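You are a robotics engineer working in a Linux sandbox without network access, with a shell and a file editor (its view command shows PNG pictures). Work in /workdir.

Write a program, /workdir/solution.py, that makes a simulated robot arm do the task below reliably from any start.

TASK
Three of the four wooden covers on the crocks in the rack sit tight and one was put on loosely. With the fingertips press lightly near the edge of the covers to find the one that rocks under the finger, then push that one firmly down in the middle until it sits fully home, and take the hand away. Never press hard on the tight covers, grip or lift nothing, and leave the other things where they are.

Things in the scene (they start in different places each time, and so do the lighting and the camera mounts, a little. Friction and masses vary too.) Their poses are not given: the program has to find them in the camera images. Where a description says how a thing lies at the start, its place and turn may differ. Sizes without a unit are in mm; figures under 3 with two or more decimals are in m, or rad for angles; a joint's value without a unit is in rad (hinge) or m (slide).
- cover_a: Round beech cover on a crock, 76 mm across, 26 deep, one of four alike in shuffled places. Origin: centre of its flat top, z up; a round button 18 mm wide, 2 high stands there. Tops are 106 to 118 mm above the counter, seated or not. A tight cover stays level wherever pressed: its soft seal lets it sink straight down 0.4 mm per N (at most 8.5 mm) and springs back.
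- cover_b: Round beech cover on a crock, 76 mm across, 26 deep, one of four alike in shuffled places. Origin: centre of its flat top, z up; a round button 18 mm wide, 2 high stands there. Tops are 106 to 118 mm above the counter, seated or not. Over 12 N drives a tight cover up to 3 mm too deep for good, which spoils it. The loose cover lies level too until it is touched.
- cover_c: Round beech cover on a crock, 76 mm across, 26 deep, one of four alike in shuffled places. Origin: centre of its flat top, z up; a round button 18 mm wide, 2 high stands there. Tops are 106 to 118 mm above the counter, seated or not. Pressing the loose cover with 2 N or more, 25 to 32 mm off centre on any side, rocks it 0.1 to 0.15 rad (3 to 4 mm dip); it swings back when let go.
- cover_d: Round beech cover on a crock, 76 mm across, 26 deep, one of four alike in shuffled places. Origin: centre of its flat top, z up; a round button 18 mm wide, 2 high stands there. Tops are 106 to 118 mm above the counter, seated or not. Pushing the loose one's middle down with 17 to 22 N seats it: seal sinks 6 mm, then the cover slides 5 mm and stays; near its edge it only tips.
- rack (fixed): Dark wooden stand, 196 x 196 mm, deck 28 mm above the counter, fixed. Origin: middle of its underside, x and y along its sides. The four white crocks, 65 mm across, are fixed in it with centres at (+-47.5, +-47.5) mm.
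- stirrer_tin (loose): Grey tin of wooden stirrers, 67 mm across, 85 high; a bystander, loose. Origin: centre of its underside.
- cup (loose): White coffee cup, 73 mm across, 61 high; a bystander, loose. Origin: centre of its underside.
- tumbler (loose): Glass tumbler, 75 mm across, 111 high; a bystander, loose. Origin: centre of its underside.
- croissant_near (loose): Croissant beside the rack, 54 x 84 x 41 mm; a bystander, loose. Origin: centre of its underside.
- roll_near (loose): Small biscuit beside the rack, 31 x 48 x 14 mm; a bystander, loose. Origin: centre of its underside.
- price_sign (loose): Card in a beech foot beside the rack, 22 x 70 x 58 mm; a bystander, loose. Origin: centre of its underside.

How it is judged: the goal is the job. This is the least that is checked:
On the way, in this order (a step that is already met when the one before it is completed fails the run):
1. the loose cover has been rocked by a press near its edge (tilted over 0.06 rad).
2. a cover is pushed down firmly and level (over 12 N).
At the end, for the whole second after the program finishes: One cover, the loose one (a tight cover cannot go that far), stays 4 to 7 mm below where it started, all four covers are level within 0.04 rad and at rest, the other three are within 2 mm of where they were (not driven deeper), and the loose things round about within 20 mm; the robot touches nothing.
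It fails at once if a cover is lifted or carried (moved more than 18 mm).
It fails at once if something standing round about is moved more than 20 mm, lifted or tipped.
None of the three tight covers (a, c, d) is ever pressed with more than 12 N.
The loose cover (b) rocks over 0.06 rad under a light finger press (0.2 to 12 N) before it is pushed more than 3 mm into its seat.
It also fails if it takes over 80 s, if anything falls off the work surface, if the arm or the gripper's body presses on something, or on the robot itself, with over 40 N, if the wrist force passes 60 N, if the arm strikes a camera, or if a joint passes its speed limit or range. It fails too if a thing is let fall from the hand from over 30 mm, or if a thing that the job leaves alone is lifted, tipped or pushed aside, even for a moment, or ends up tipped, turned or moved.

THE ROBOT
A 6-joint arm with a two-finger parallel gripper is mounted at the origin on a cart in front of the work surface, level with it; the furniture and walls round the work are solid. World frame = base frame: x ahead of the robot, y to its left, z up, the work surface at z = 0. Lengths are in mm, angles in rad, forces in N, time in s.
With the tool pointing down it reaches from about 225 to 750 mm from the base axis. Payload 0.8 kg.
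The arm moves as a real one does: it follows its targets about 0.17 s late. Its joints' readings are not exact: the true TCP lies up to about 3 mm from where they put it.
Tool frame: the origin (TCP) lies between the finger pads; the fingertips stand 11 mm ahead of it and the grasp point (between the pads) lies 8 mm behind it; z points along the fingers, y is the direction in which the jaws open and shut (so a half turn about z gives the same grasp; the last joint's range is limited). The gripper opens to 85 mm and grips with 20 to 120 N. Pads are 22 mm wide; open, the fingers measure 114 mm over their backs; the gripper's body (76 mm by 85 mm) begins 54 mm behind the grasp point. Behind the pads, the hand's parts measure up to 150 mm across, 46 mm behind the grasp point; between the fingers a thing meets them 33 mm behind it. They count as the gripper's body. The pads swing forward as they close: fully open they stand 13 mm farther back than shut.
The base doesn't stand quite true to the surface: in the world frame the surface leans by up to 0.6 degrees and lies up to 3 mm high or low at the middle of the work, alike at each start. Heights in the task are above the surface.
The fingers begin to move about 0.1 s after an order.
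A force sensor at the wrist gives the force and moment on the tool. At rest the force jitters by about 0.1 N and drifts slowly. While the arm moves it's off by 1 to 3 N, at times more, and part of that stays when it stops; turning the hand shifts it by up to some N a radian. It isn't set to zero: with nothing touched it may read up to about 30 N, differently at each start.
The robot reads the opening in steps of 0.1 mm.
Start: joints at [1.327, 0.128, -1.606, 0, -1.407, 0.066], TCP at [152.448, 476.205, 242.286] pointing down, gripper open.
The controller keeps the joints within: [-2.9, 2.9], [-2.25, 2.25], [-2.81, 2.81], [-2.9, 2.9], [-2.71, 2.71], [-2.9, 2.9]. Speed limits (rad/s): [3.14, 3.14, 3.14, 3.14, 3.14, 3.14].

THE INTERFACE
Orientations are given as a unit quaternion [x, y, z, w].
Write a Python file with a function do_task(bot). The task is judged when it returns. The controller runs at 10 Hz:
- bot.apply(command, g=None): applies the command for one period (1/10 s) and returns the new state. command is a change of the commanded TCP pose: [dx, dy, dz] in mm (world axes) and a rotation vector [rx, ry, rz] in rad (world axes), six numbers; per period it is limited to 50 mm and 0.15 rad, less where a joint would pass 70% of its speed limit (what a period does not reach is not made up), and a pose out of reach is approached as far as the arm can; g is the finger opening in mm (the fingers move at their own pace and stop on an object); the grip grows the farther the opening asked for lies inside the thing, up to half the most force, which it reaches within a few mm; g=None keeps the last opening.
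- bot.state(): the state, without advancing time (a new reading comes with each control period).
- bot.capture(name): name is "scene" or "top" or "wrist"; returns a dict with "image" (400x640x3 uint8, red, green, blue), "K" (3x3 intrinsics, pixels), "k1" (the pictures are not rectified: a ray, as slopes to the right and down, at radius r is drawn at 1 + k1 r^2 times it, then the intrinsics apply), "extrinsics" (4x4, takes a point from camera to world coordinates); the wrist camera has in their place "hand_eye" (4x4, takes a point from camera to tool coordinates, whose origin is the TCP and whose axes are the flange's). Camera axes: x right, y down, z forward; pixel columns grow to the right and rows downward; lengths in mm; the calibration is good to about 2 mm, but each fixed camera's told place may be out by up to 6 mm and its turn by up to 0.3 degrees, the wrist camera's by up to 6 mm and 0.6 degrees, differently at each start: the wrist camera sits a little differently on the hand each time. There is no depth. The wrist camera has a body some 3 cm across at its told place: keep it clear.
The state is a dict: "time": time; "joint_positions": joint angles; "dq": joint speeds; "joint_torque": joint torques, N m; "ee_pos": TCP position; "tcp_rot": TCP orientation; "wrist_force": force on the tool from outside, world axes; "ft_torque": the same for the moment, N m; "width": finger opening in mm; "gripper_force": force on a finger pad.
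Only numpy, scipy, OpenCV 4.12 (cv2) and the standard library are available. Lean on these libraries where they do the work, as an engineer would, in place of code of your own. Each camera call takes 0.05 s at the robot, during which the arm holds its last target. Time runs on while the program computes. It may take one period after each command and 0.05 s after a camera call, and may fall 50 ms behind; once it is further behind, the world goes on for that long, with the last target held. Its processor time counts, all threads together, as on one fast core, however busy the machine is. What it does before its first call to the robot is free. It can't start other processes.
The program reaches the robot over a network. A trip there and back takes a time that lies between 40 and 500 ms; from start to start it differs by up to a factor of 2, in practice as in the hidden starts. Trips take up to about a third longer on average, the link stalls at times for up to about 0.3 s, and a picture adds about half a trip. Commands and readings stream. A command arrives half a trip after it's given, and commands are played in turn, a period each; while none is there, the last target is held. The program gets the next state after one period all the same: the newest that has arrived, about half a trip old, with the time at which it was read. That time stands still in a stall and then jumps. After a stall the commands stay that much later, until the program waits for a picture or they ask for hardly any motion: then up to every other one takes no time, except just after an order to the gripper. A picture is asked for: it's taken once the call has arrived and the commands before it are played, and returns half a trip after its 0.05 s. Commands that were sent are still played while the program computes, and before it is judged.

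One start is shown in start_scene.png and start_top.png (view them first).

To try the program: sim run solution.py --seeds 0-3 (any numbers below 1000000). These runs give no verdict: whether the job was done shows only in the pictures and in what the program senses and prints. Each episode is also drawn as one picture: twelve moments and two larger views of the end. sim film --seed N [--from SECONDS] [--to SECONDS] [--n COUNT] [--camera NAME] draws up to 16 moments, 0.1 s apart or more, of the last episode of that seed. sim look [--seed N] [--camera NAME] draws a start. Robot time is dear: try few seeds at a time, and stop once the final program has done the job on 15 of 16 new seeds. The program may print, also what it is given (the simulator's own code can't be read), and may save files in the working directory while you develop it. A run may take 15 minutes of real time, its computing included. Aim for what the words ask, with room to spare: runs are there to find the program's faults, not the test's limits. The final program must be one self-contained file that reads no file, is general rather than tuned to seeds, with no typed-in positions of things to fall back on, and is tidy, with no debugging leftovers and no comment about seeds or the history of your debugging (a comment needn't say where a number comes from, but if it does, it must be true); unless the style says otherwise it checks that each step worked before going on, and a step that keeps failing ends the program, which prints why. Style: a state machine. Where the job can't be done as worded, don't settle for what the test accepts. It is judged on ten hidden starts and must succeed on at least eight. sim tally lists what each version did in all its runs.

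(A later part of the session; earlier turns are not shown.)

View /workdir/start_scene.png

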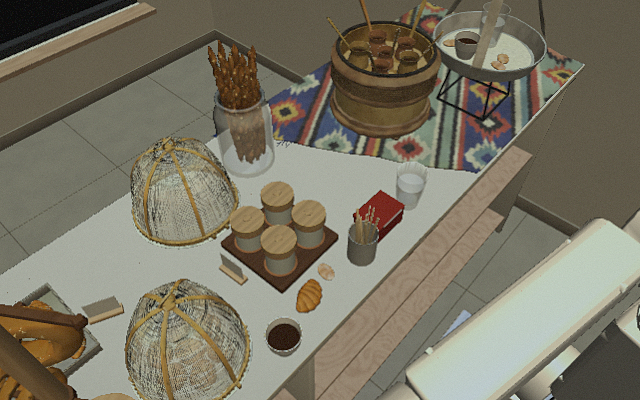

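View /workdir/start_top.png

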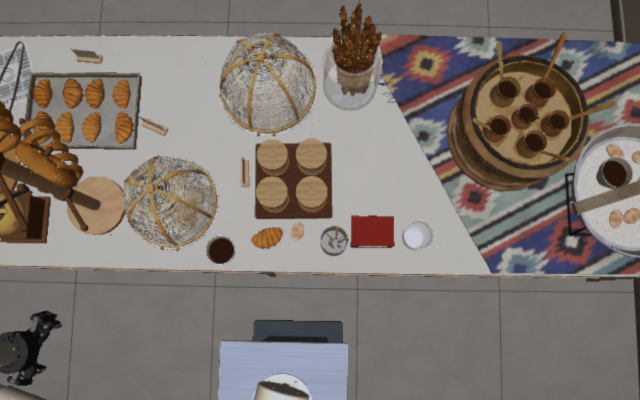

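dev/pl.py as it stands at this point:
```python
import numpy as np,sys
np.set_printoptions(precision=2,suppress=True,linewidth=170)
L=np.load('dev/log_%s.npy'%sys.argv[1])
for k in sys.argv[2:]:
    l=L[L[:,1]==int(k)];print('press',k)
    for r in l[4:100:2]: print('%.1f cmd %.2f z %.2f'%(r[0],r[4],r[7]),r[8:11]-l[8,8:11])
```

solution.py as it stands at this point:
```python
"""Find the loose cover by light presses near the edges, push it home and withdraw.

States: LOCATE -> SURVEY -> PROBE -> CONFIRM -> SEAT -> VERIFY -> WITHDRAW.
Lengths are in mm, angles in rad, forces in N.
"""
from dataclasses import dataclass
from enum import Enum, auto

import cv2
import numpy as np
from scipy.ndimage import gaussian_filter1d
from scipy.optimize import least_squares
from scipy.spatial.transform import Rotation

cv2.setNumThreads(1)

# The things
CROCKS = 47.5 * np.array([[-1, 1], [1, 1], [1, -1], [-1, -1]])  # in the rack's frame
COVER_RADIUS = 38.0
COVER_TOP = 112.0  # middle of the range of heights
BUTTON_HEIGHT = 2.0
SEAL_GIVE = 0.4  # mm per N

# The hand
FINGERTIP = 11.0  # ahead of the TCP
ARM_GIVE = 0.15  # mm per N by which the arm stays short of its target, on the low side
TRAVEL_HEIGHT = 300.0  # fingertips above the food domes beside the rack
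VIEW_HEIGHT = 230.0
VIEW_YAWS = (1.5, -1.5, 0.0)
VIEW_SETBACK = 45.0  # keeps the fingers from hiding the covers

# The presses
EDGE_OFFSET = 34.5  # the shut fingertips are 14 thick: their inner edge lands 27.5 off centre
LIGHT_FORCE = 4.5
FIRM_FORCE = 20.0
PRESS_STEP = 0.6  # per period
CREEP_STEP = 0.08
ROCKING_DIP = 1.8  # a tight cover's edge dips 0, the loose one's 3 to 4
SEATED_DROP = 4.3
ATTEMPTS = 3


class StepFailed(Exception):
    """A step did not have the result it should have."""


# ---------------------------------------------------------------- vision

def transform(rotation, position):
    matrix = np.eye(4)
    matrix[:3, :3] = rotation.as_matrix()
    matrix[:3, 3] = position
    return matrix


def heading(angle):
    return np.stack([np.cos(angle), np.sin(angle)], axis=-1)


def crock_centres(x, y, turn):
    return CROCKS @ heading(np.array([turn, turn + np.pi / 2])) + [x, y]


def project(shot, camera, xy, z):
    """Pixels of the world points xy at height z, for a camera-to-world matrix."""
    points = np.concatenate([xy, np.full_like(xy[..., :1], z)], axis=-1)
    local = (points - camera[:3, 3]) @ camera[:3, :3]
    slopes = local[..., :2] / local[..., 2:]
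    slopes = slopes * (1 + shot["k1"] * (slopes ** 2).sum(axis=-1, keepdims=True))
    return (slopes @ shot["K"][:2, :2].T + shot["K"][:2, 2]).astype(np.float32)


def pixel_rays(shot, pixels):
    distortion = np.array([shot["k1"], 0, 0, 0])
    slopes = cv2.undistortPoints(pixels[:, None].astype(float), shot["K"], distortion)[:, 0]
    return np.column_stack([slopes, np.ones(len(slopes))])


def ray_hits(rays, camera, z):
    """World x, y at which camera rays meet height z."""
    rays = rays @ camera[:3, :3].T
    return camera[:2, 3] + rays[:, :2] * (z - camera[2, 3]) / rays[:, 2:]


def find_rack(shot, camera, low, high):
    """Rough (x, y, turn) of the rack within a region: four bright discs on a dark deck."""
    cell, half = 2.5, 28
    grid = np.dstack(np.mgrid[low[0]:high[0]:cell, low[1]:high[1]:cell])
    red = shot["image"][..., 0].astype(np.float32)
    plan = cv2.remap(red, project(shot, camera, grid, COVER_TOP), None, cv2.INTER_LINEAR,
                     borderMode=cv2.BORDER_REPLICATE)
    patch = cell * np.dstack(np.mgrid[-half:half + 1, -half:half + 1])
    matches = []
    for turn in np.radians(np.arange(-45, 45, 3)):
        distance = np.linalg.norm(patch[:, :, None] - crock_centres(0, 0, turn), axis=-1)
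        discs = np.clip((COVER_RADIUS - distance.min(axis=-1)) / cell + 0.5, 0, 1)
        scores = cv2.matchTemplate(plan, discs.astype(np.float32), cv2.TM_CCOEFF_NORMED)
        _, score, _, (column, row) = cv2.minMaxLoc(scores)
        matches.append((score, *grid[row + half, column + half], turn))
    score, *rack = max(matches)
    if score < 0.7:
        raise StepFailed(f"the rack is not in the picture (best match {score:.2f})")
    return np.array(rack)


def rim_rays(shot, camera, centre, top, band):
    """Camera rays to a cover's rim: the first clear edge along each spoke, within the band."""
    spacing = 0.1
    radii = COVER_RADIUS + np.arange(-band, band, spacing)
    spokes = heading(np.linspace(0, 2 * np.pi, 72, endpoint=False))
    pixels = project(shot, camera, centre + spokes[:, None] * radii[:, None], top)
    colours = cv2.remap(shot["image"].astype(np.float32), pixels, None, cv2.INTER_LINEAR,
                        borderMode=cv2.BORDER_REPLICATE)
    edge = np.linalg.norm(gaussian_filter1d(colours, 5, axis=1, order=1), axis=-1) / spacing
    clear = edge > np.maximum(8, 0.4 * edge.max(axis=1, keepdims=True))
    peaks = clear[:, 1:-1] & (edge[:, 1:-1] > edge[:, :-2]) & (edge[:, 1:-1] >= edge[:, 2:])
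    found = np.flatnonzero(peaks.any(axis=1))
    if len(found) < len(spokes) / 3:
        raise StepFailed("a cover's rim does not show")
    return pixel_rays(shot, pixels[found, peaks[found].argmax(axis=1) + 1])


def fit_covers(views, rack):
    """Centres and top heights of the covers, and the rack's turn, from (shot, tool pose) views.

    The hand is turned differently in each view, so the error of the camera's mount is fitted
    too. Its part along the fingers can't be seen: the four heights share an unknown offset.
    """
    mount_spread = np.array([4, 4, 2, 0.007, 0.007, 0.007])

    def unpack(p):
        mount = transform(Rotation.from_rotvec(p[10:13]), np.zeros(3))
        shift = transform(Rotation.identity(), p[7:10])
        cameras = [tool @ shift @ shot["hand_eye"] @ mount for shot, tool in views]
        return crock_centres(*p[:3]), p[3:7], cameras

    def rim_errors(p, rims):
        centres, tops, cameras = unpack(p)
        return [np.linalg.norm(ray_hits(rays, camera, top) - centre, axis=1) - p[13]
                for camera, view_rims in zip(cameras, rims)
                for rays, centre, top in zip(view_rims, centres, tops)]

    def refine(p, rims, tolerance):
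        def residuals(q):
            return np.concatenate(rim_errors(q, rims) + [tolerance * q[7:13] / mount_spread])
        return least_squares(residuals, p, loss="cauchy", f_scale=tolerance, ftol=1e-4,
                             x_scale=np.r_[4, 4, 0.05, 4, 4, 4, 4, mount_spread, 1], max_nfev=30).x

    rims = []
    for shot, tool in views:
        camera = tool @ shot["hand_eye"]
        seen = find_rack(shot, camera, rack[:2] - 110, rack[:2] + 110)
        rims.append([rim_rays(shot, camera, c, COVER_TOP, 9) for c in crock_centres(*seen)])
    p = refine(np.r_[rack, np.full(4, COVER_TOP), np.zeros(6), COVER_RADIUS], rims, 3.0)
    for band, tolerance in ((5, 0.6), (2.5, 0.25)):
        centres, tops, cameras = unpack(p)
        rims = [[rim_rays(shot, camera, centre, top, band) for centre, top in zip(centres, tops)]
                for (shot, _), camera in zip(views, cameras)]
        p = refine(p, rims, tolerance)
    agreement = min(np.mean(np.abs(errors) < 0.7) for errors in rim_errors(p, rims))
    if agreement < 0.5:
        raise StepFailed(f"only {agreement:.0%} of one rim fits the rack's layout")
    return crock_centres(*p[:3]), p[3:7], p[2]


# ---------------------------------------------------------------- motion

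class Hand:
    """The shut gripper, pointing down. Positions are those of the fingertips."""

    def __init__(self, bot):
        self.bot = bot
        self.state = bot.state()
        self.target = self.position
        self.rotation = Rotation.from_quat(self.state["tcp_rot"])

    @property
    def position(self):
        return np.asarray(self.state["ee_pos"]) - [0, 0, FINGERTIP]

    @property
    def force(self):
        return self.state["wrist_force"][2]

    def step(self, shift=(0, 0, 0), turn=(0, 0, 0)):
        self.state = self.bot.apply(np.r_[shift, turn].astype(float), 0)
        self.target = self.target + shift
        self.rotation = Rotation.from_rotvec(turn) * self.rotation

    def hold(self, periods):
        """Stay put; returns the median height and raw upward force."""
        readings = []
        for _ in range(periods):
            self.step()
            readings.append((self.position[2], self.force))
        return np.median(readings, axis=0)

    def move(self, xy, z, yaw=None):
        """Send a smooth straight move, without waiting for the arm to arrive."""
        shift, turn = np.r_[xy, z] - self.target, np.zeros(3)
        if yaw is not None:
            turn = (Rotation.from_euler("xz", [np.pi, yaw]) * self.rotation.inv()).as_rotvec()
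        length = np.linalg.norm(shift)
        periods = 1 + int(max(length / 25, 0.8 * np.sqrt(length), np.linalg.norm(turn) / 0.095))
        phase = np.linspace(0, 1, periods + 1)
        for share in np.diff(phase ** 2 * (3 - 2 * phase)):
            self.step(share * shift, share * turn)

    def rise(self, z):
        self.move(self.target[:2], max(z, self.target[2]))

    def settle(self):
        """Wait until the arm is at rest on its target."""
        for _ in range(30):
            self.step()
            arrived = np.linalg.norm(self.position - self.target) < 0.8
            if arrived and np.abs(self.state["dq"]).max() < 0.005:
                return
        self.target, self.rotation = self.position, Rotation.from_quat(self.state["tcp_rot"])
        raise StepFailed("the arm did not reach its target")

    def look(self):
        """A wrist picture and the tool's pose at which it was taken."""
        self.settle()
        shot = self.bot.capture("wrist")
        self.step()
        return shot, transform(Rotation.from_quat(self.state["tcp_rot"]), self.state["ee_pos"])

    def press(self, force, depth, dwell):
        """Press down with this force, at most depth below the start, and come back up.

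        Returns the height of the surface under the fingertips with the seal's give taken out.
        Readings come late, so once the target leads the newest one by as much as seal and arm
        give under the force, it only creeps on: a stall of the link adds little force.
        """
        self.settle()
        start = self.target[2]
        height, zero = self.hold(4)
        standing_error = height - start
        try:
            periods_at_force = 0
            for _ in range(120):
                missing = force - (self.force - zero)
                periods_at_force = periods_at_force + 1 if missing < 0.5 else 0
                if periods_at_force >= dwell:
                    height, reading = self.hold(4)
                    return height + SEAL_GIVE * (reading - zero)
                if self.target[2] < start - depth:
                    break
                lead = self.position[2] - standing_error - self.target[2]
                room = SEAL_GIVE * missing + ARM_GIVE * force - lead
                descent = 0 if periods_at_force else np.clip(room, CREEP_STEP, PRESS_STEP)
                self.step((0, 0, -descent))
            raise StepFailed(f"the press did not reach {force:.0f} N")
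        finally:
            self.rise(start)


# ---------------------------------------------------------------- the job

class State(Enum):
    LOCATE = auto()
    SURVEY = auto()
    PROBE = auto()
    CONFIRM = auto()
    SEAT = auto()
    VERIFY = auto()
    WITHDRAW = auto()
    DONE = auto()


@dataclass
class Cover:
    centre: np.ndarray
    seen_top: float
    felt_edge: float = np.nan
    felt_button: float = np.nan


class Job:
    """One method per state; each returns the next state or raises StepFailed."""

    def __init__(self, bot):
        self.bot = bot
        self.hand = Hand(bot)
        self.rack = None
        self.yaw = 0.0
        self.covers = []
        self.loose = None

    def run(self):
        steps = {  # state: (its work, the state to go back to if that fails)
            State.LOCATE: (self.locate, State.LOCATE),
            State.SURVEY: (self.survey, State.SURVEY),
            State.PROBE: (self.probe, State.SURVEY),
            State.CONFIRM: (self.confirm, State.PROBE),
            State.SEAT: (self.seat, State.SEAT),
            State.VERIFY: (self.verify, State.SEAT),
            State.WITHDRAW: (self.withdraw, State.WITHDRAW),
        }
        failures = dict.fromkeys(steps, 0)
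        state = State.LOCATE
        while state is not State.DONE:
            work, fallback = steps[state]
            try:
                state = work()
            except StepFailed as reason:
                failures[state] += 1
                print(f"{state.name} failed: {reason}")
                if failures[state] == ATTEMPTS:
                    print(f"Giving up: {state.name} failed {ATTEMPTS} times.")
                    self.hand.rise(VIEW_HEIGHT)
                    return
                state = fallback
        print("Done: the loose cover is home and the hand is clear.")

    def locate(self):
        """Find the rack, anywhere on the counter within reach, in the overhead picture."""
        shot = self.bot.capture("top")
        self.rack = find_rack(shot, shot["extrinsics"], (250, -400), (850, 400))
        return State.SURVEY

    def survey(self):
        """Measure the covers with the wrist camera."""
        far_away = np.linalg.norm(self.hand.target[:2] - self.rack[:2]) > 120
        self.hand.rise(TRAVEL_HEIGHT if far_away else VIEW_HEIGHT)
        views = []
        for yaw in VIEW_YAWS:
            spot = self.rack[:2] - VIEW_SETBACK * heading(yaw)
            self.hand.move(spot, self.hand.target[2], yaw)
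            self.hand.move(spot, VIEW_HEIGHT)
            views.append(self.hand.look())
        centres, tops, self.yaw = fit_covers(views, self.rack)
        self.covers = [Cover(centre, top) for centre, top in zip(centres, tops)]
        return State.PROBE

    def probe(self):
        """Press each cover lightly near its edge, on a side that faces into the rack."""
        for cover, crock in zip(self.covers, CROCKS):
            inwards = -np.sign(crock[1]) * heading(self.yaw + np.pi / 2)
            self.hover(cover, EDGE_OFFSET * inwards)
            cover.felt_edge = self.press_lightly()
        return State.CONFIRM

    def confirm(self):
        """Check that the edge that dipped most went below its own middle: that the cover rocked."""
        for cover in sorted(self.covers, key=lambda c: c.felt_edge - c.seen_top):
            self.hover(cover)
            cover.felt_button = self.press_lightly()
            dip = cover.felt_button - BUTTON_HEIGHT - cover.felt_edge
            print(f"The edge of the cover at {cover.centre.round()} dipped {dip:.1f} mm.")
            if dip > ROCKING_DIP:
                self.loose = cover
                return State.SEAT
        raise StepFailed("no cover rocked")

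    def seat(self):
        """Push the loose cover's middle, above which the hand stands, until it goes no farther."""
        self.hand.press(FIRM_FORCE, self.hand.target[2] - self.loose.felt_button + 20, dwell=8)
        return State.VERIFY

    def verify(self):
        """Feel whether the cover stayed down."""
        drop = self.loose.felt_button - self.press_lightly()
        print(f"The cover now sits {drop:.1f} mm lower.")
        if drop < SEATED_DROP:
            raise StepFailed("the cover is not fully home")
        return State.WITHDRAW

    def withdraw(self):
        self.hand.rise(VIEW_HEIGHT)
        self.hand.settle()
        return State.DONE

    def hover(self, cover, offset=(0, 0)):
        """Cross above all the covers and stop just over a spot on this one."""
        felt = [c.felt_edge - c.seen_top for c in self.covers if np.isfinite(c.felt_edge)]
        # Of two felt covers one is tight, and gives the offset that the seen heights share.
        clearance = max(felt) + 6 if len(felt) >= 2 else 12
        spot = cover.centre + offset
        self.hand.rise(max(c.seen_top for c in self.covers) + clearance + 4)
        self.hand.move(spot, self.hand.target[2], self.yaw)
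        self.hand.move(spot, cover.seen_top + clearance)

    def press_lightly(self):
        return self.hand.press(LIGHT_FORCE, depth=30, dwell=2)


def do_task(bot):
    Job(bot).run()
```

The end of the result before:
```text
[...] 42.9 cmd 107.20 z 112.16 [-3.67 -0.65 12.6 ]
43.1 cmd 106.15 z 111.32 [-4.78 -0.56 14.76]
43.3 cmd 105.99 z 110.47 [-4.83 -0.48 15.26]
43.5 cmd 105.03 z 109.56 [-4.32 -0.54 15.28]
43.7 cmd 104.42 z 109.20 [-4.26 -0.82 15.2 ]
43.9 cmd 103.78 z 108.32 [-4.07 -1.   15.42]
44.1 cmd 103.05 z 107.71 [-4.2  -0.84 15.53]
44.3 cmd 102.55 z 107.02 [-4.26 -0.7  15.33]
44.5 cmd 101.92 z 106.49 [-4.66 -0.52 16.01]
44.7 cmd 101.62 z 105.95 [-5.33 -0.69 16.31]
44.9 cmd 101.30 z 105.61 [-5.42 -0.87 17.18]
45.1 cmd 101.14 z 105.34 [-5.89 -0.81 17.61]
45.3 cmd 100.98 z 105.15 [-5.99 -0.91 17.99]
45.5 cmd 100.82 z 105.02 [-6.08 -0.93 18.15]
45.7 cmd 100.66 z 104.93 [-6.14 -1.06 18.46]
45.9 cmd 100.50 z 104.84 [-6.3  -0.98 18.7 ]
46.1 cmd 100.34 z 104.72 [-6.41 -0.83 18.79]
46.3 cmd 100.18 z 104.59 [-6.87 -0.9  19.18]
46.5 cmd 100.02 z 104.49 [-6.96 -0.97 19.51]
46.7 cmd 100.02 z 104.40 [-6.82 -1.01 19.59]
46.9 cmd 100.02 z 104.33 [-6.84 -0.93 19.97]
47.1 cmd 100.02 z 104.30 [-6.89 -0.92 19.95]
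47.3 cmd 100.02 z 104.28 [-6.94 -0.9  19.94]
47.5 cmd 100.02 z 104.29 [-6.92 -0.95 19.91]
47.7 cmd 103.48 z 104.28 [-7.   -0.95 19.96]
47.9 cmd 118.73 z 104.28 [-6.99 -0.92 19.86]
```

```bash
cd /workdir; python3 dev/pl.py 8152 2 | tail -22; sim film --seed 1 --from 21.5 --to 25.5 --n 6 --camera wrist
```

View /workdir/pics/film_13_1.png

```text
20.6 cmd 123.34 z 125.57 [-0.02 -0.65  0.14]
20.8 cmd 122.47 z 124.25 [-0.18 -0.1   0.71]
21.0 cmd 121.27 z 123.30 [ 0.06 -0.11  0.41]
21.2 cmd 120.29 z 122.22 [ 0.04 -0.31 -0.17]
21.4 cmd 119.10 z 121.14 [0.11 0.18 0.48]
21.6 cmd 117.99 z 120.08 [-0.05  0.1   0.43]
21.8 cmd 117.01 z 118.95 [0.25 0.4  0.63]
22.0 cmd 115.82 z 118.00 [-0.23  0.12  0.28]
22.2 cmd 114.74 z 116.94 [0.01 0.2  0.36]
22.4 cmd 113.71 z 115.76 [0.01 0.22 0.28]
22.6 cmd 112.66 z 114.73 [0.08 0.27 0.81]
22.8 cmd 111.92 z 113.64 [ 0.26 -0.09  1.01]
23.0 cmd 110.93 z 112.71 [ 0.18 -0.12  1.27]
23.2 cmd 110.07 z 111.88 [ 0.68 -0.53  1.49]
23.4 cmd 109.33 z 110.94 [ 0.44 -0.83  1.67]
23.6 cmd 108.59 z 110.30 [ 0.37 -1.21  2.61]
23.8 cmd 108.43 z 109.59 [ 0.6  -1.82  3.83]
24.0 cmd 108.35 z 109.20 [ 0.34 -1.57  4.47]
24.2 cmd 108.35 z 108.95 [ 0.25 -1.74  5.13]
24.4 cmd 108.35 z 108.83 [ 0.31 -1.91  5.28]
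24.6 cmd 117.38 z 108.79 [ 0.52 -1.89  5.44]
24.8 cmd 126.41 z 108.90 [ 1.94 -1.67  4.23]
picture: /workdir/pics/part_0_1.png
```

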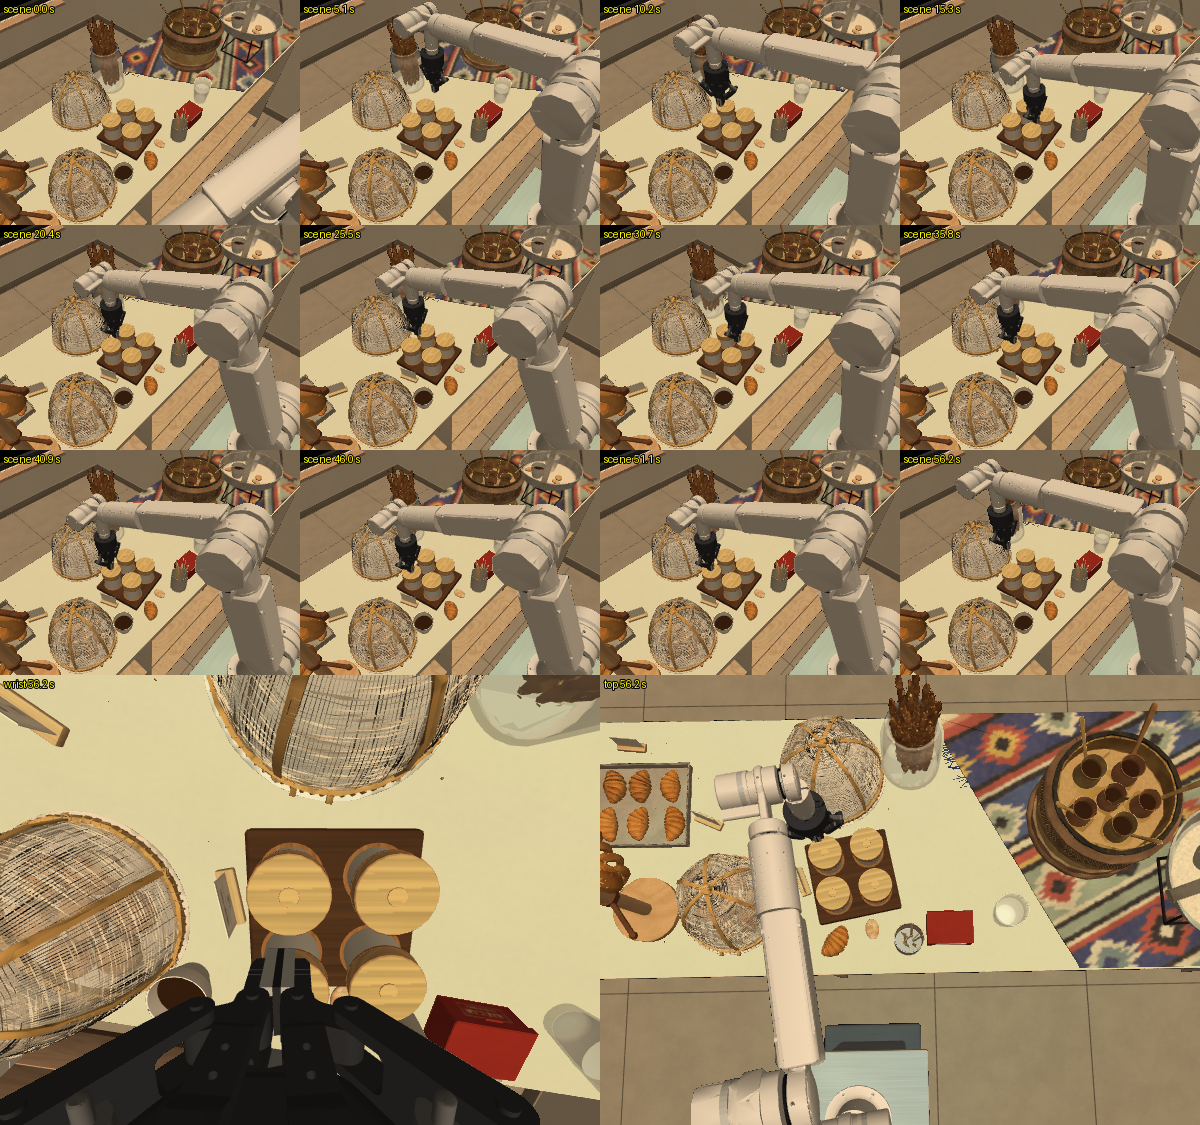

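View /workdir/pics/part_0_1.png

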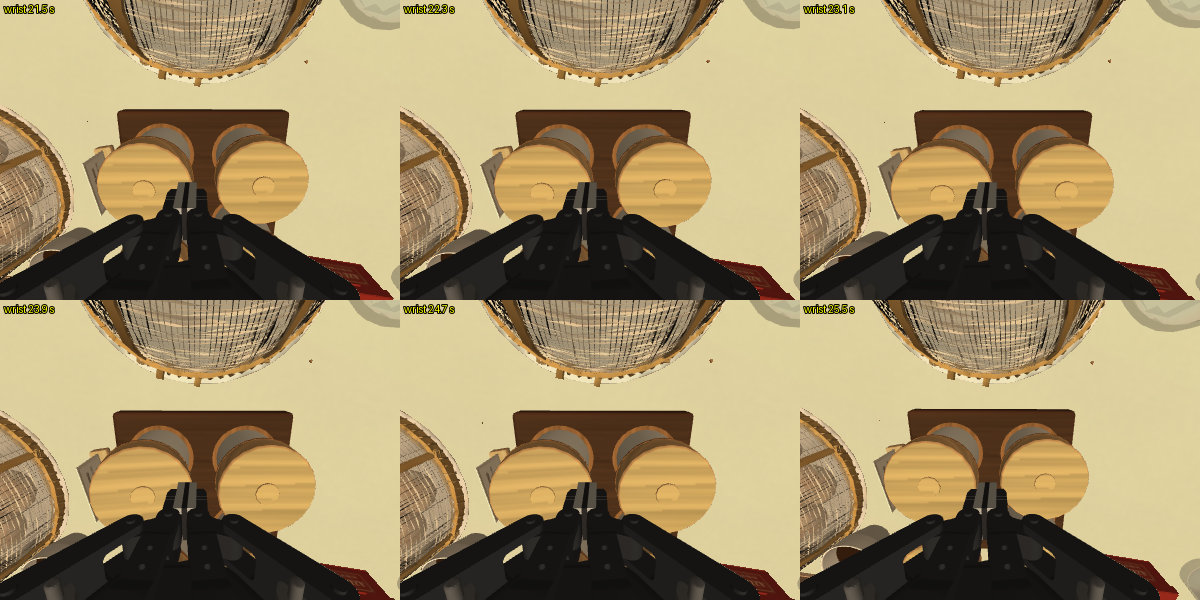

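```bash
cd /workdir; python3 - <<'E'
s=open('solution.py').read()
def rep(a,b):
    global s
    assert s.count(a)==1,a
    s=s.replace(a,b)
rep("SEATED_DROP = 4.3","SEATED_DROP = 4.1  # the full slide is 5")
rep("""        self.target = self.position
        self.rotation = Rotation.from_quat(self.state["tcp_rot"])
""","""        self.target = self.position
        self.rotation = Rotation.from_quat(self.state["tcp_rot"])
        self.highest_reading = -np.inf
        self.hardest_press = 0.0
""")
rep("""turn) * self.rotation

""","""turn) * self.rotation
        self.highest_reading = max(self.highest_reading, self.force)

""")
rep("""        standing_error = height - start
""","""        standing_error = height - start
        self.highest_reading = zero
""")
rep("""            self.rise(start)
""","""            self.rise(start)
            self.hardest_press = max(self.hardest_press, self.highest_reading - zero)
""")
rep("""                self.loose = cover
""","""                print(f"That is the loose one. Hardest press: {self.hand.hardest_press:.1f} N.")
                self.loose = cover
""")
open('solution.py','w').write(s)
E
sim run solution.py --seeds 100-104
```

```text
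seed 100: ran (60.59 s, 0.1 s of it while the program computed)
  peaks (forces smoothed over 0.04 s; joint_speed as a share of its limit): {'wrist_N': 20.9, 'joint_speed': 0.45}
  printed:
    The edge of the cover at [ 611. -120.] dipped 4.8 mm.
    That is the loose one. Hardest press: 6.0 N.
    The cover now sits 5.0 mm lower.
    Done: the loose cover is home and the hand is clear.
seed 101: ran (60.63 s, 0.11 s of it while the program computed)
  peaks (forces smoothed over 0.04 s; joint_speed as a share of its limit): {'wrist_N': 20.53, 'joint_speed': 0.45}
  printed:
    The edge of the cover at [619. -15.] dipped 4.8 mm.
    That is the loose one. Hardest press: 6.2 N.
    The cover now sits 5.0 mm lower.
    Done: the loose cover is home and the hand is clear.
seed 102: ran (54.51 s, 0.1 s of it while the program computed)
  peaks (forces smoothed over 0.04 s; joint_speed as a share of its limit): {'wrist_N': 21.39, 'joint_speed': 0.45}
  printed:
    The edge of the cover at [605.  56.] dipped 4.7 mm.
    That is the loose one. Hardest press: 5.9 N.
    The cover now sits 5.1 mm lower.
    Done: the loose cover is home and the hand is clear.
seed 103: ran (56.03 s, 0.09 s of it while the program computed)
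  peaks (forces smoothed over 0.04 s; joint_speed as a share of its limit): {'wrist_N': 20.55, 'joint_speed': 0.45}
  printed:
    The edge of the cover at [487.  27.] dipped 4.2 mm.
    That is the loose one. Hardest press: 5.7 N.
    The cover now sits 4.6 mm lower.
    Done: the loose cover is home and the hand is clear.
seed 104: ran (60.19 s, 0.07 s of it while the program computed)
  peaks (forces smoothed over 0.04 s; joint_speed as a share of its limit): {'wrist_N': 21.65, 'joint_speed': 0.45}
  printed:
    The edge of the cover at [ 615. -102.] dipped 4.4 mm.
    That is the loose one. Hardest press: 6.1 N.
    The cover now sits 4.9 mm lower.
    Done: the loose cover is home and the hand is clear.
seed 100 drawn, picture: /workdir/pics/film_19_100.png
seed 101 drawn, picture: /workdir/pics/film_19_101.png
seed 102 drawn, picture: /workdir/pics/film_19_102.png
seed 103 drawn, picture: /workdir/pics/film_19_103.png
seed 104 drawn, picture: /workdir/pics/film_19_104.png
5 run
```

```bash
cd /workdir; sim run solution.py --seeds 105-110
```

View /workdir/pics/film_19_101.png

```text
seed 105: ran (58.68 s, 0.1 s of it while the program computed)
  peaks (forces smoothed over 0.04 s; joint_speed as a share of its limit): {'wrist_N': 21.29, 'joint_speed': 0.46}
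  printed:
    The edge of the cover at [570. -69.] dipped 4.5 mm.
    That is the loose one. Hardest press: 5.9 N.
    The cover now sits 4.6 mm lower.
    Done: the loose cover is home and the hand is clear.
seed 106: ran (62.69 s, 0.1 s of it while the program computed)
  peaks (forces smoothed over 0.04 s; joint_speed as a share of its limit): {'wrist_N': 20.68, 'joint_speed': 0.45}
  printed:
    The edge of the cover at [619. -40.] dipped 4.5 mm.
    That is the loose one. Hardest press: 6.1 N.
    The cover now sits 5.0 mm lower.
    Done: the loose cover is home and the hand is clear.
seed 107: ran (57.6 s, 0.12 s of it while the program computed)
  peaks (forces smoothed over 0.04 s; joint_speed as a share of its limit): {'wrist_N': 21.35, 'joint_speed': 0.45}
  printed:
    The edge of the cover at [630. -21.] dipped 4.5 mm.
    That is the loose one. Hardest press: 5.9 N.
    The cover now sits 4.7 mm lower.
    Done: the loose cover is home and the hand is clear.
seed 108: ran (57.16 s, 0.11 s of it while the program computed)
  peaks (forces smoothed over 0.04 s; joint_speed as a share of its limit): {'wrist_N': 21.15, 'joint_speed': 0.45}
  printed:
    The edge of the cover at [ 622. -106.] dipped 4.7 mm.
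    That is the loose one. Hardest press: 6.0 N.
    The cover now sits 5.1 mm lower.
    Done: the loose cover is home and the hand is clear.
seed 109: ran (56.9 s, 0.07 s of it while the program computed)
  peaks (forces smoothed over 0.04 s; joint_speed as a share of its limit): {'wrist_N': 21.3, 'joint_speed': 0.45}
  printed:
    The edge of the cover at [576. -96.] dipped 4.4 mm.
    That is the loose one. Hardest press: 6.1 N.
    The cover now sits 4.7 mm lower.
    Done: the loose cover is home and the hand is clear.
seed 110: ran (61.07 s, 0.09 s of it while the program computed)
  peaks (forces smoothed over 0.04 s; joint_speed as a share of its limit): {'wrist_N': 21.73, 'joint_speed': 0.45}
  printed:
    The edge of the cover at [ 630. -122.] dipped 4.4 mm.
    That is the loose one. Hardest press: 5.9 N.
    The cover now sits 4.7 mm lower.
    Done: the loose cover is home and the hand is clear.
seed 105 drawn, picture: /workdir/pics/film_25_105.png
seed 106 drawn, picture: /workdir/pics/film_25_106.png
seed 107 drawn, picture: /workdir/pics/film_25_107.png
seed 108 drawn, picture: /workdir/pics/film_25_108.png
seed 109 drawn, picture: /workdir/pics/film_25_109.png
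seed 110 drawn, picture: /workdir/pics/film_25_110.png
6 run
```

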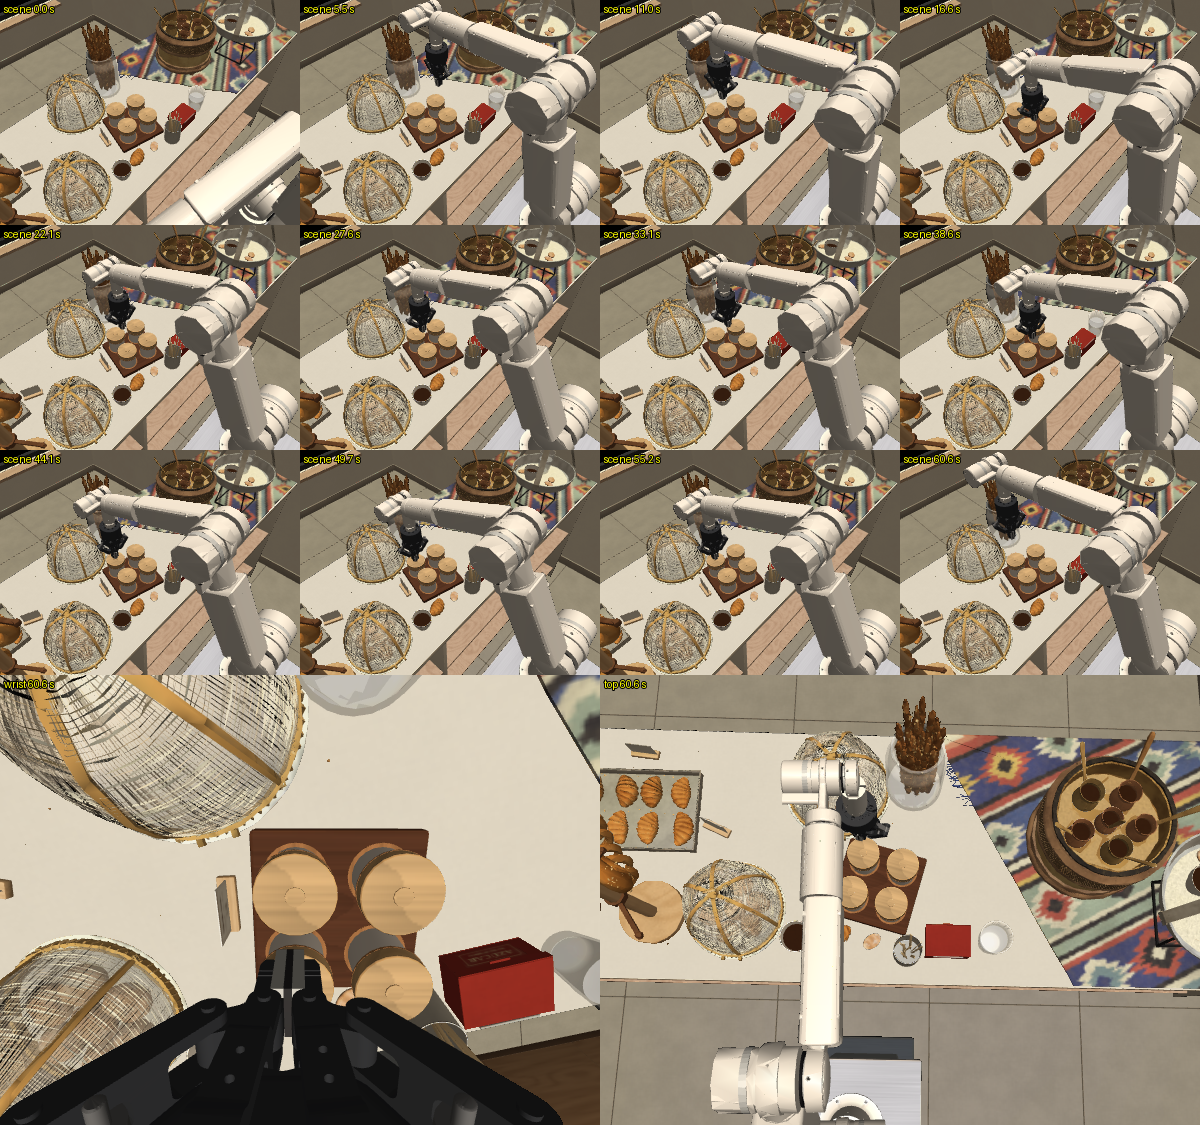

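```bash
cd /workdir; sim run solution.py --seeds 111-115; sim tally; sed -n '1,48p;150,262p' solution.py; grep -n -i "dbg\|seed\|open(" solution.py
python3 - <<'E'
import cv2,glob,numpy as np
t=[]
for s in range(100,116):
    im=cv2.imread(glob.glob(f'pics/film_*_{s}.png')[0])
    t.append(cv2.resize(np.hstack([im[60:210,70:230],im[510:660,970:1130]]),None,fx=1.5,fy=1.5,interpolation=cv2.INTER_CUBIC))
cv2.imwrite('dev/all.png',np.vstack([np.hstack(t[i:i+4]) for i in range(0,16,4)]))
E
```

View /workdir/dev/all.png

```text
seed 111: ran (56.37 s, 0.14 s of it while the program computed)
  peaks (forces smoothed over 0.04 s; joint_speed as a share of its limit): {'wrist_N': 21.96, 'joint_speed': 0.46}
  printed:
    The edge of the cover at [476.  15.] dipped 4.7 mm.
    That is the loose one. Hardest press: 6.2 N.
    The cover now sits 4.9 mm lower.
    Done: the loose cover is home and the hand is clear.
seed 112: ran (63.84 s, 0.1 s of it while the program computed)
  peaks (forces smoothed over 0.04 s; joint_speed as a share of its limit): {'wrist_N': 22.22, 'joint_speed': 0.45}
  printed:
    The edge of the cover at [598. -29.] dipped 4.7 mm.
    That is the loose one. Hardest press: 6.4 N.
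    The cover now sits 5.2 mm lower.
    Done: the loose cover is home and the hand is clear.
seed 113: ran (56.56 s, 0.12 s of it while the program computed)
  peaks (forces smoothed over 0.04 s; joint_speed as a share of its limit): {'wrist_N': 21.75, 'joint_speed': 0.45}
  printed:
    The edge of the cover at [618.  -1.] dipped 4.7 mm.
    That is the loose one. Hardest press: 5.9 N.
    The cover now sits 4.8 mm lower.
    Done: the loose cover is home and the hand is clear.
seed 114: ran (55.78 s, 0.09 s of it while the program computed)
  peaks (forces smoothed over 0.04 s; joint_speed as a share of its limit): {'wrist_N': 21.64, 'joint_speed': 0.45}
  printed:
    The edge of the cover at [526.  12.] dipped 4.4 mm.
    That is the loose one. Hardest press: 5.8 N.
    The cover now sits 4.8 mm lower.
    Done: the loose cover is home and the hand is clear.
seed 115: ran (55.13 s, 0.1 s of it while the program computed)
  peaks (forces smoothed over 0.04 s; joint_speed as a share of its limit): {'wrist_N': 21.28, 'joint_speed': 0.45}
  printed:
    The edge of the cover at [508.  24.] dipped 4.7 mm.
    That is the loose one. Hardest press: 6.3 N.
    The cover now sits 5.2 mm lower.
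    Done: the loose cover is home and the hand is clear.
seed 111 drawn, picture: /workdir/pics/film_30_111.png
seed 112 drawn, picture: /workdir/pics/film_30_112.png
seed 113 drawn, picture: /workdir/pics/film_30_113.png
seed 114 drawn, picture: /workdir/pics/film_30_114.png
seed 115 drawn, picture: /workdir/pics/film_30_115.png
5 run
version 1, dev/cap.py: 6 runs, on seeds 0-5; peak wrist force 0 N, highest fall 0 mm, largest shift of a thing to be left alone 0 mm
version 2, dev/views.py: 3 runs, on seeds 0-2; peak wrist force 1 N, highest fall 0 mm, largest shift of a thing to be left alone 0 mm
version 3, dev/logged.py: 2 runs, on seeds 0-1; peak wrist force 18 N, highest fall 0 mm, largest shift of a thing to be left alone 0 mm
version 4, dev/logged.py: 2 runs, on seeds 0-1; peak wrist force 21 N, highest fall 0 mm, largest shift of a thing to be left alone 0 mm
version 5, dev/reversed.py: 1 runs, on seeds 2; peak wrist force 21 N, highest fall 0 mm, largest shift of a thing to be left alone 0 mm
version 6, solution.py as it stands: 16 runs, on seeds 100-115; peak wrist force 22 N, highest fall 0 mm, largest shift of a thing to be left alone 0 mm
"""Find the loose cover by light presses near the edges, push it home and withdraw.

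States: LOCATE -> SURVEY -> PROBE -> CONFIRM -> SEAT -> VERIFY -> WITHDRAW.
Lengths are in mm, angles in rad, forces in N.
"""
from dataclasses import dataclass
from enum import Enum, auto

import cv2
import numpy as np
from scipy.ndimage import gaussian_filter1d
from scipy.optimize import least_squares
from scipy.spatial.transform import Rotation

cv2.setNumThreads(1)

# The things
CROCKS = 47.5 * np.array([[-1, 1], [1, 1], [1, -1], [-1, -1]])  # in the rack's frame
COVER_RADIUS = 38.0
COVER_TOP = 112.0  # middle of the range of heights
BUTTON_HEIGHT = 2.0
SEAL_GIVE = 0.4  # mm per N

# The hand
FINGERTIP = 11.0  # ahead of the TCP
ARM_GIVE = 0.15  # mm per N by which the arm stays short of its target, on the low side
TRAVEL_HEIGHT = 300.0  # fingertips above the food domes beside the rack
VIEW_HEIGHT = 230.0
VIEW_YAWS = (1.5, -1.5, 0.0)
VIEW_SETBACK = 45.0  # keeps the fingers from hiding the covers

# The presses
EDGE_OFFSET = 34.5  # the shut fingertips are 14 thick: their inner edge lands 27.5 off centre
LIGHT_FORCE = 4.5
FIRM_FORCE = 20.0
PRESS_STEP = 0.6  # per period
CREEP_STEP = 0.08
ROCKING_DIP = 1.8  # a tight cover's edge dips 0, the loose one's 3 to 4
SEATED_DROP = 4.1  # the full slide is 5
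ATTEMPTS = 3


class StepFailed(Exception):
    """A step did not have the result it should have."""


# ---------------------------------------------------------------- vision

    for shot, tool in views:
        camera = tool @ shot["hand_eye"]
        seen = find_rack(shot, camera, rack[:2] - 110, rack[:2] + 110)
        rims.append([rim_rays(shot, camera, c, COVER_TOP, 9) for c in crock_centres(*seen)])
    p = refine(np.r_[rack, np.full(4, COVER_TOP), np.zeros(6), COVER_RADIUS], rims, 3.0)
    for band, tolerance in ((5, 0.6), (2.5, 0.25)):
        centres, tops, cameras = unpack(p)
        rims = [[rim_rays(shot, camera, centre, top, band) for centre, top in zip(centres, tops)]
                for (shot, _), camera in zip(views, cameras)]
        p = refine(p, rims, tolerance)
    agreement = min(np.mean(np.abs(errors) < 0.7) for errors in rim_errors(p, rims))
    if agreement < 0.5:
        raise StepFailed(f"only {agreement:.0%} of one rim fits the rack's layout")
    return crock_centres(*p[:3]), p[3:7], p[2]


# ---------------------------------------------------------------- motion

class Hand:
    """The shut gripper, pointing down. Positions are those of the fingertips."""

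    def __init__(self, bot):
        self.bot = bot
        self.state = bot.state()
        self.target = self.position
        self.rotation = Rotation.from_quat(self.state["tcp_rot"])
        self.highest_reading = -np.inf
        self.hardest_press = 0.0

    @property
    def position(self):
        return np.asarray(self.state["ee_pos"]) - [0, 0, FINGERTIP]

    @property
    def force(self):
        return self.state["wrist_force"][2]

    def step(self, shift=(0, 0, 0), turn=(0, 0, 0)):
        self.state = self.bot.apply(np.r_[shift, turn].astype(float), 0)
        self.target = self.target + shift
        self.rotation = Rotation.from_rotvec(turn) * self.rotation
        self.highest_reading = max(self.highest_reading, self.force)

    def hold(self, periods):
        """Stay put; returns the median height and raw upward force."""
        readings = []
        for _ in range(periods):
            self.step()
            readings.append((self.position[2], self.force))
        return np.median(readings, axis=0)

    def move(self, xy, z, yaw=None):
        """Send a smooth straight move, without waiting for the arm to arrive."""
        shift, turn = np.r_[xy, z] - self.target, np.zeros(3)
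        if yaw is not None:
            turn = (Rotation.from_euler("xz", [np.pi, yaw]) * self.rotation.inv()).as_rotvec()
        length = np.linalg.norm(shift)
        periods = 1 + int(max(length / 25, 0.8 * np.sqrt(length), np.linalg.norm(turn) / 0.095))
        phase = np.linspace(0, 1, periods + 1)
        for share in np.diff(phase ** 2 * (3 - 2 * phase)):
            self.step(share * shift, share * turn)

    def rise(self, z):
        self.move(self.target[:2], max(z, self.target[2]))

    def settle(self):
        """Wait until the arm is at rest on its target."""
        for _ in range(30):
            self.step()
            arrived = np.linalg.norm(self.position - self.target) < 0.8
            if arrived and np.abs(self.state["dq"]).max() < 0.005:
                return
        self.target, self.rotation = self.position, Rotation.from_quat(self.state["tcp_rot"])
        raise StepFailed("the arm did not reach its target")

    def look(self):
        """A wrist picture and the tool's pose at which it was taken."""
        self.settle()
        shot = self.bot.capture("wrist")
        self.step()
        return shot, transform(Rotation.from_quat(self.state["tcp_rot"]), self.state["ee_pos"])

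    def press(self, force, depth, dwell):
        """Press down with this force, at most depth below the start, and come back up.

        Returns the height of the surface under the fingertips with the seal's give taken out.
        Readings come late, so once the target leads the newest one by as much as seal and arm
        give under the force, it only creeps on: a stall of the link adds little force.
        """
        self.settle()
        start = self.target[2]
        height, zero = self.hold(4)
        standing_error = height - start
        self.highest_reading = zero
        try:
            periods_at_force = 0
            for _ in range(120):
                missing = force - (self.force - zero)
                periods_at_force = periods_at_force + 1 if missing < 0.5 else 0
                if periods_at_force >= dwell:
                    height, reading = self.hold(4)
                    return height + SEAL_GIVE * (reading - zero)
                if self.target[2] < start - depth:
                    break
                lead = self.position[2] - standing_error - self.target[2]
                room = SEAL_GIVE * missing + ARM_GIVE * force - lead
                descent = 0 if periods_at_force else np.clip(room, CREEP_STEP, PRESS_STEP)
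                self.step((0, 0, -descent))
            raise StepFailed(f"the press did not reach {force:.0f} N")
        finally:
            self.rise(start)
            self.hardest_press = max(self.hardest_press, self.highest_reading - zero)
```

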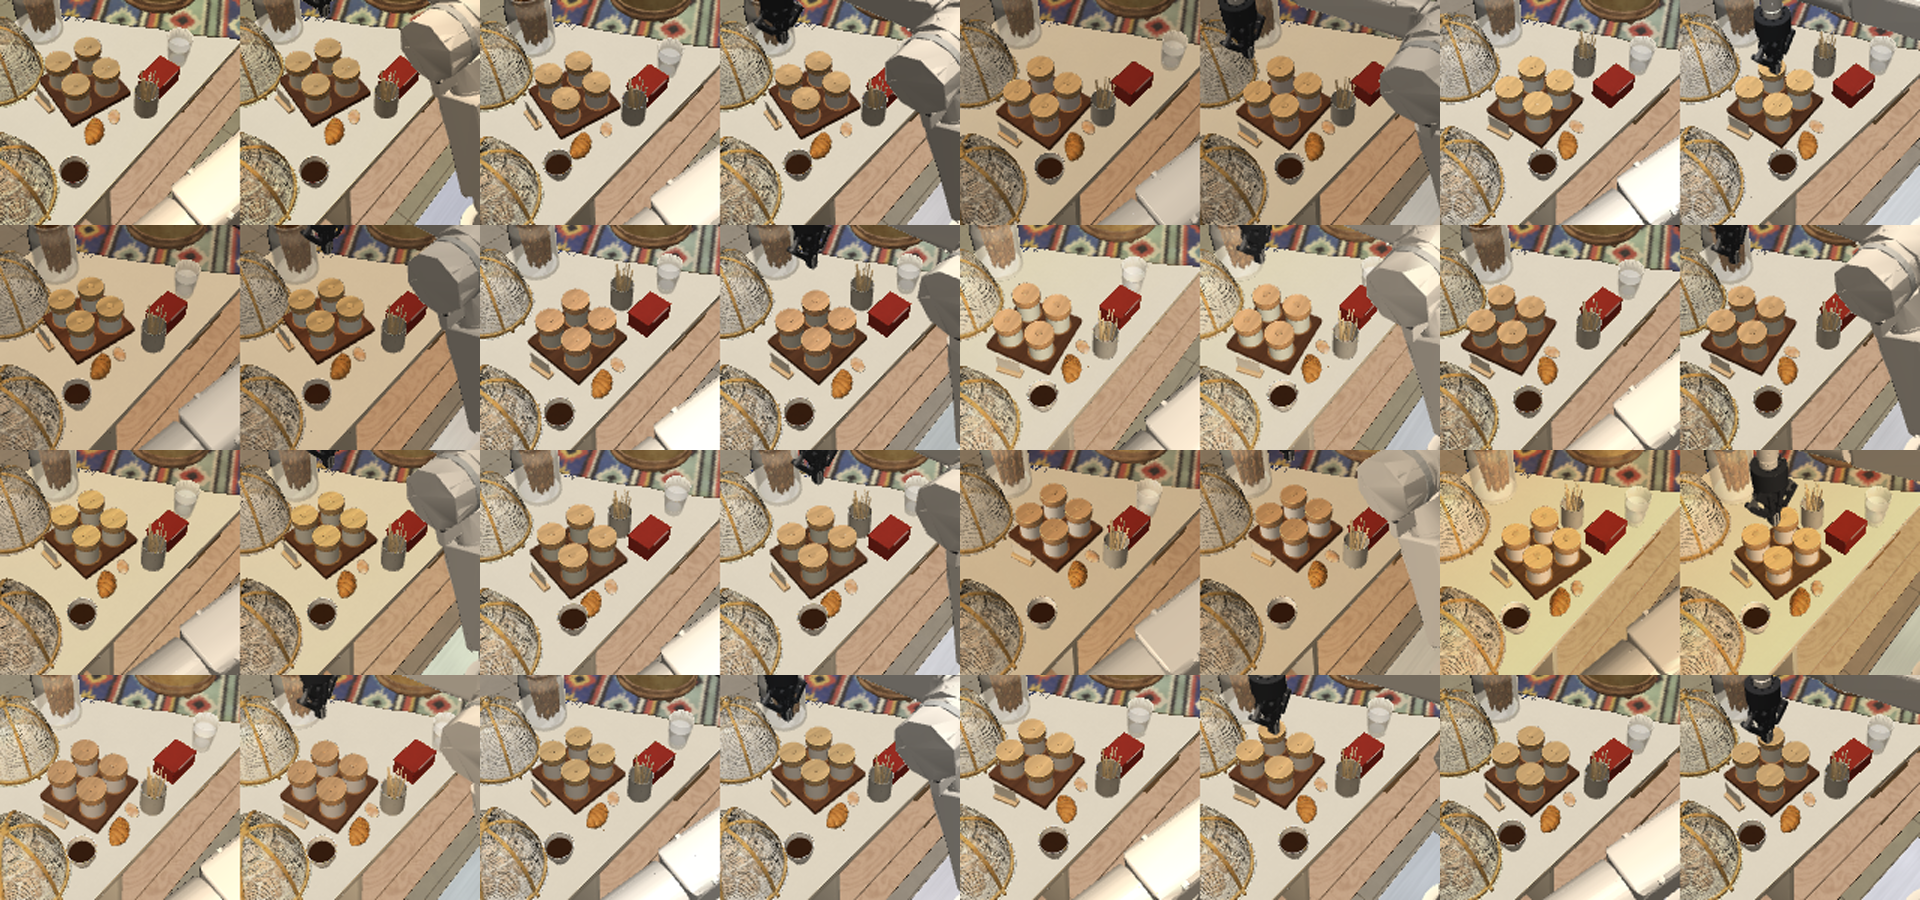

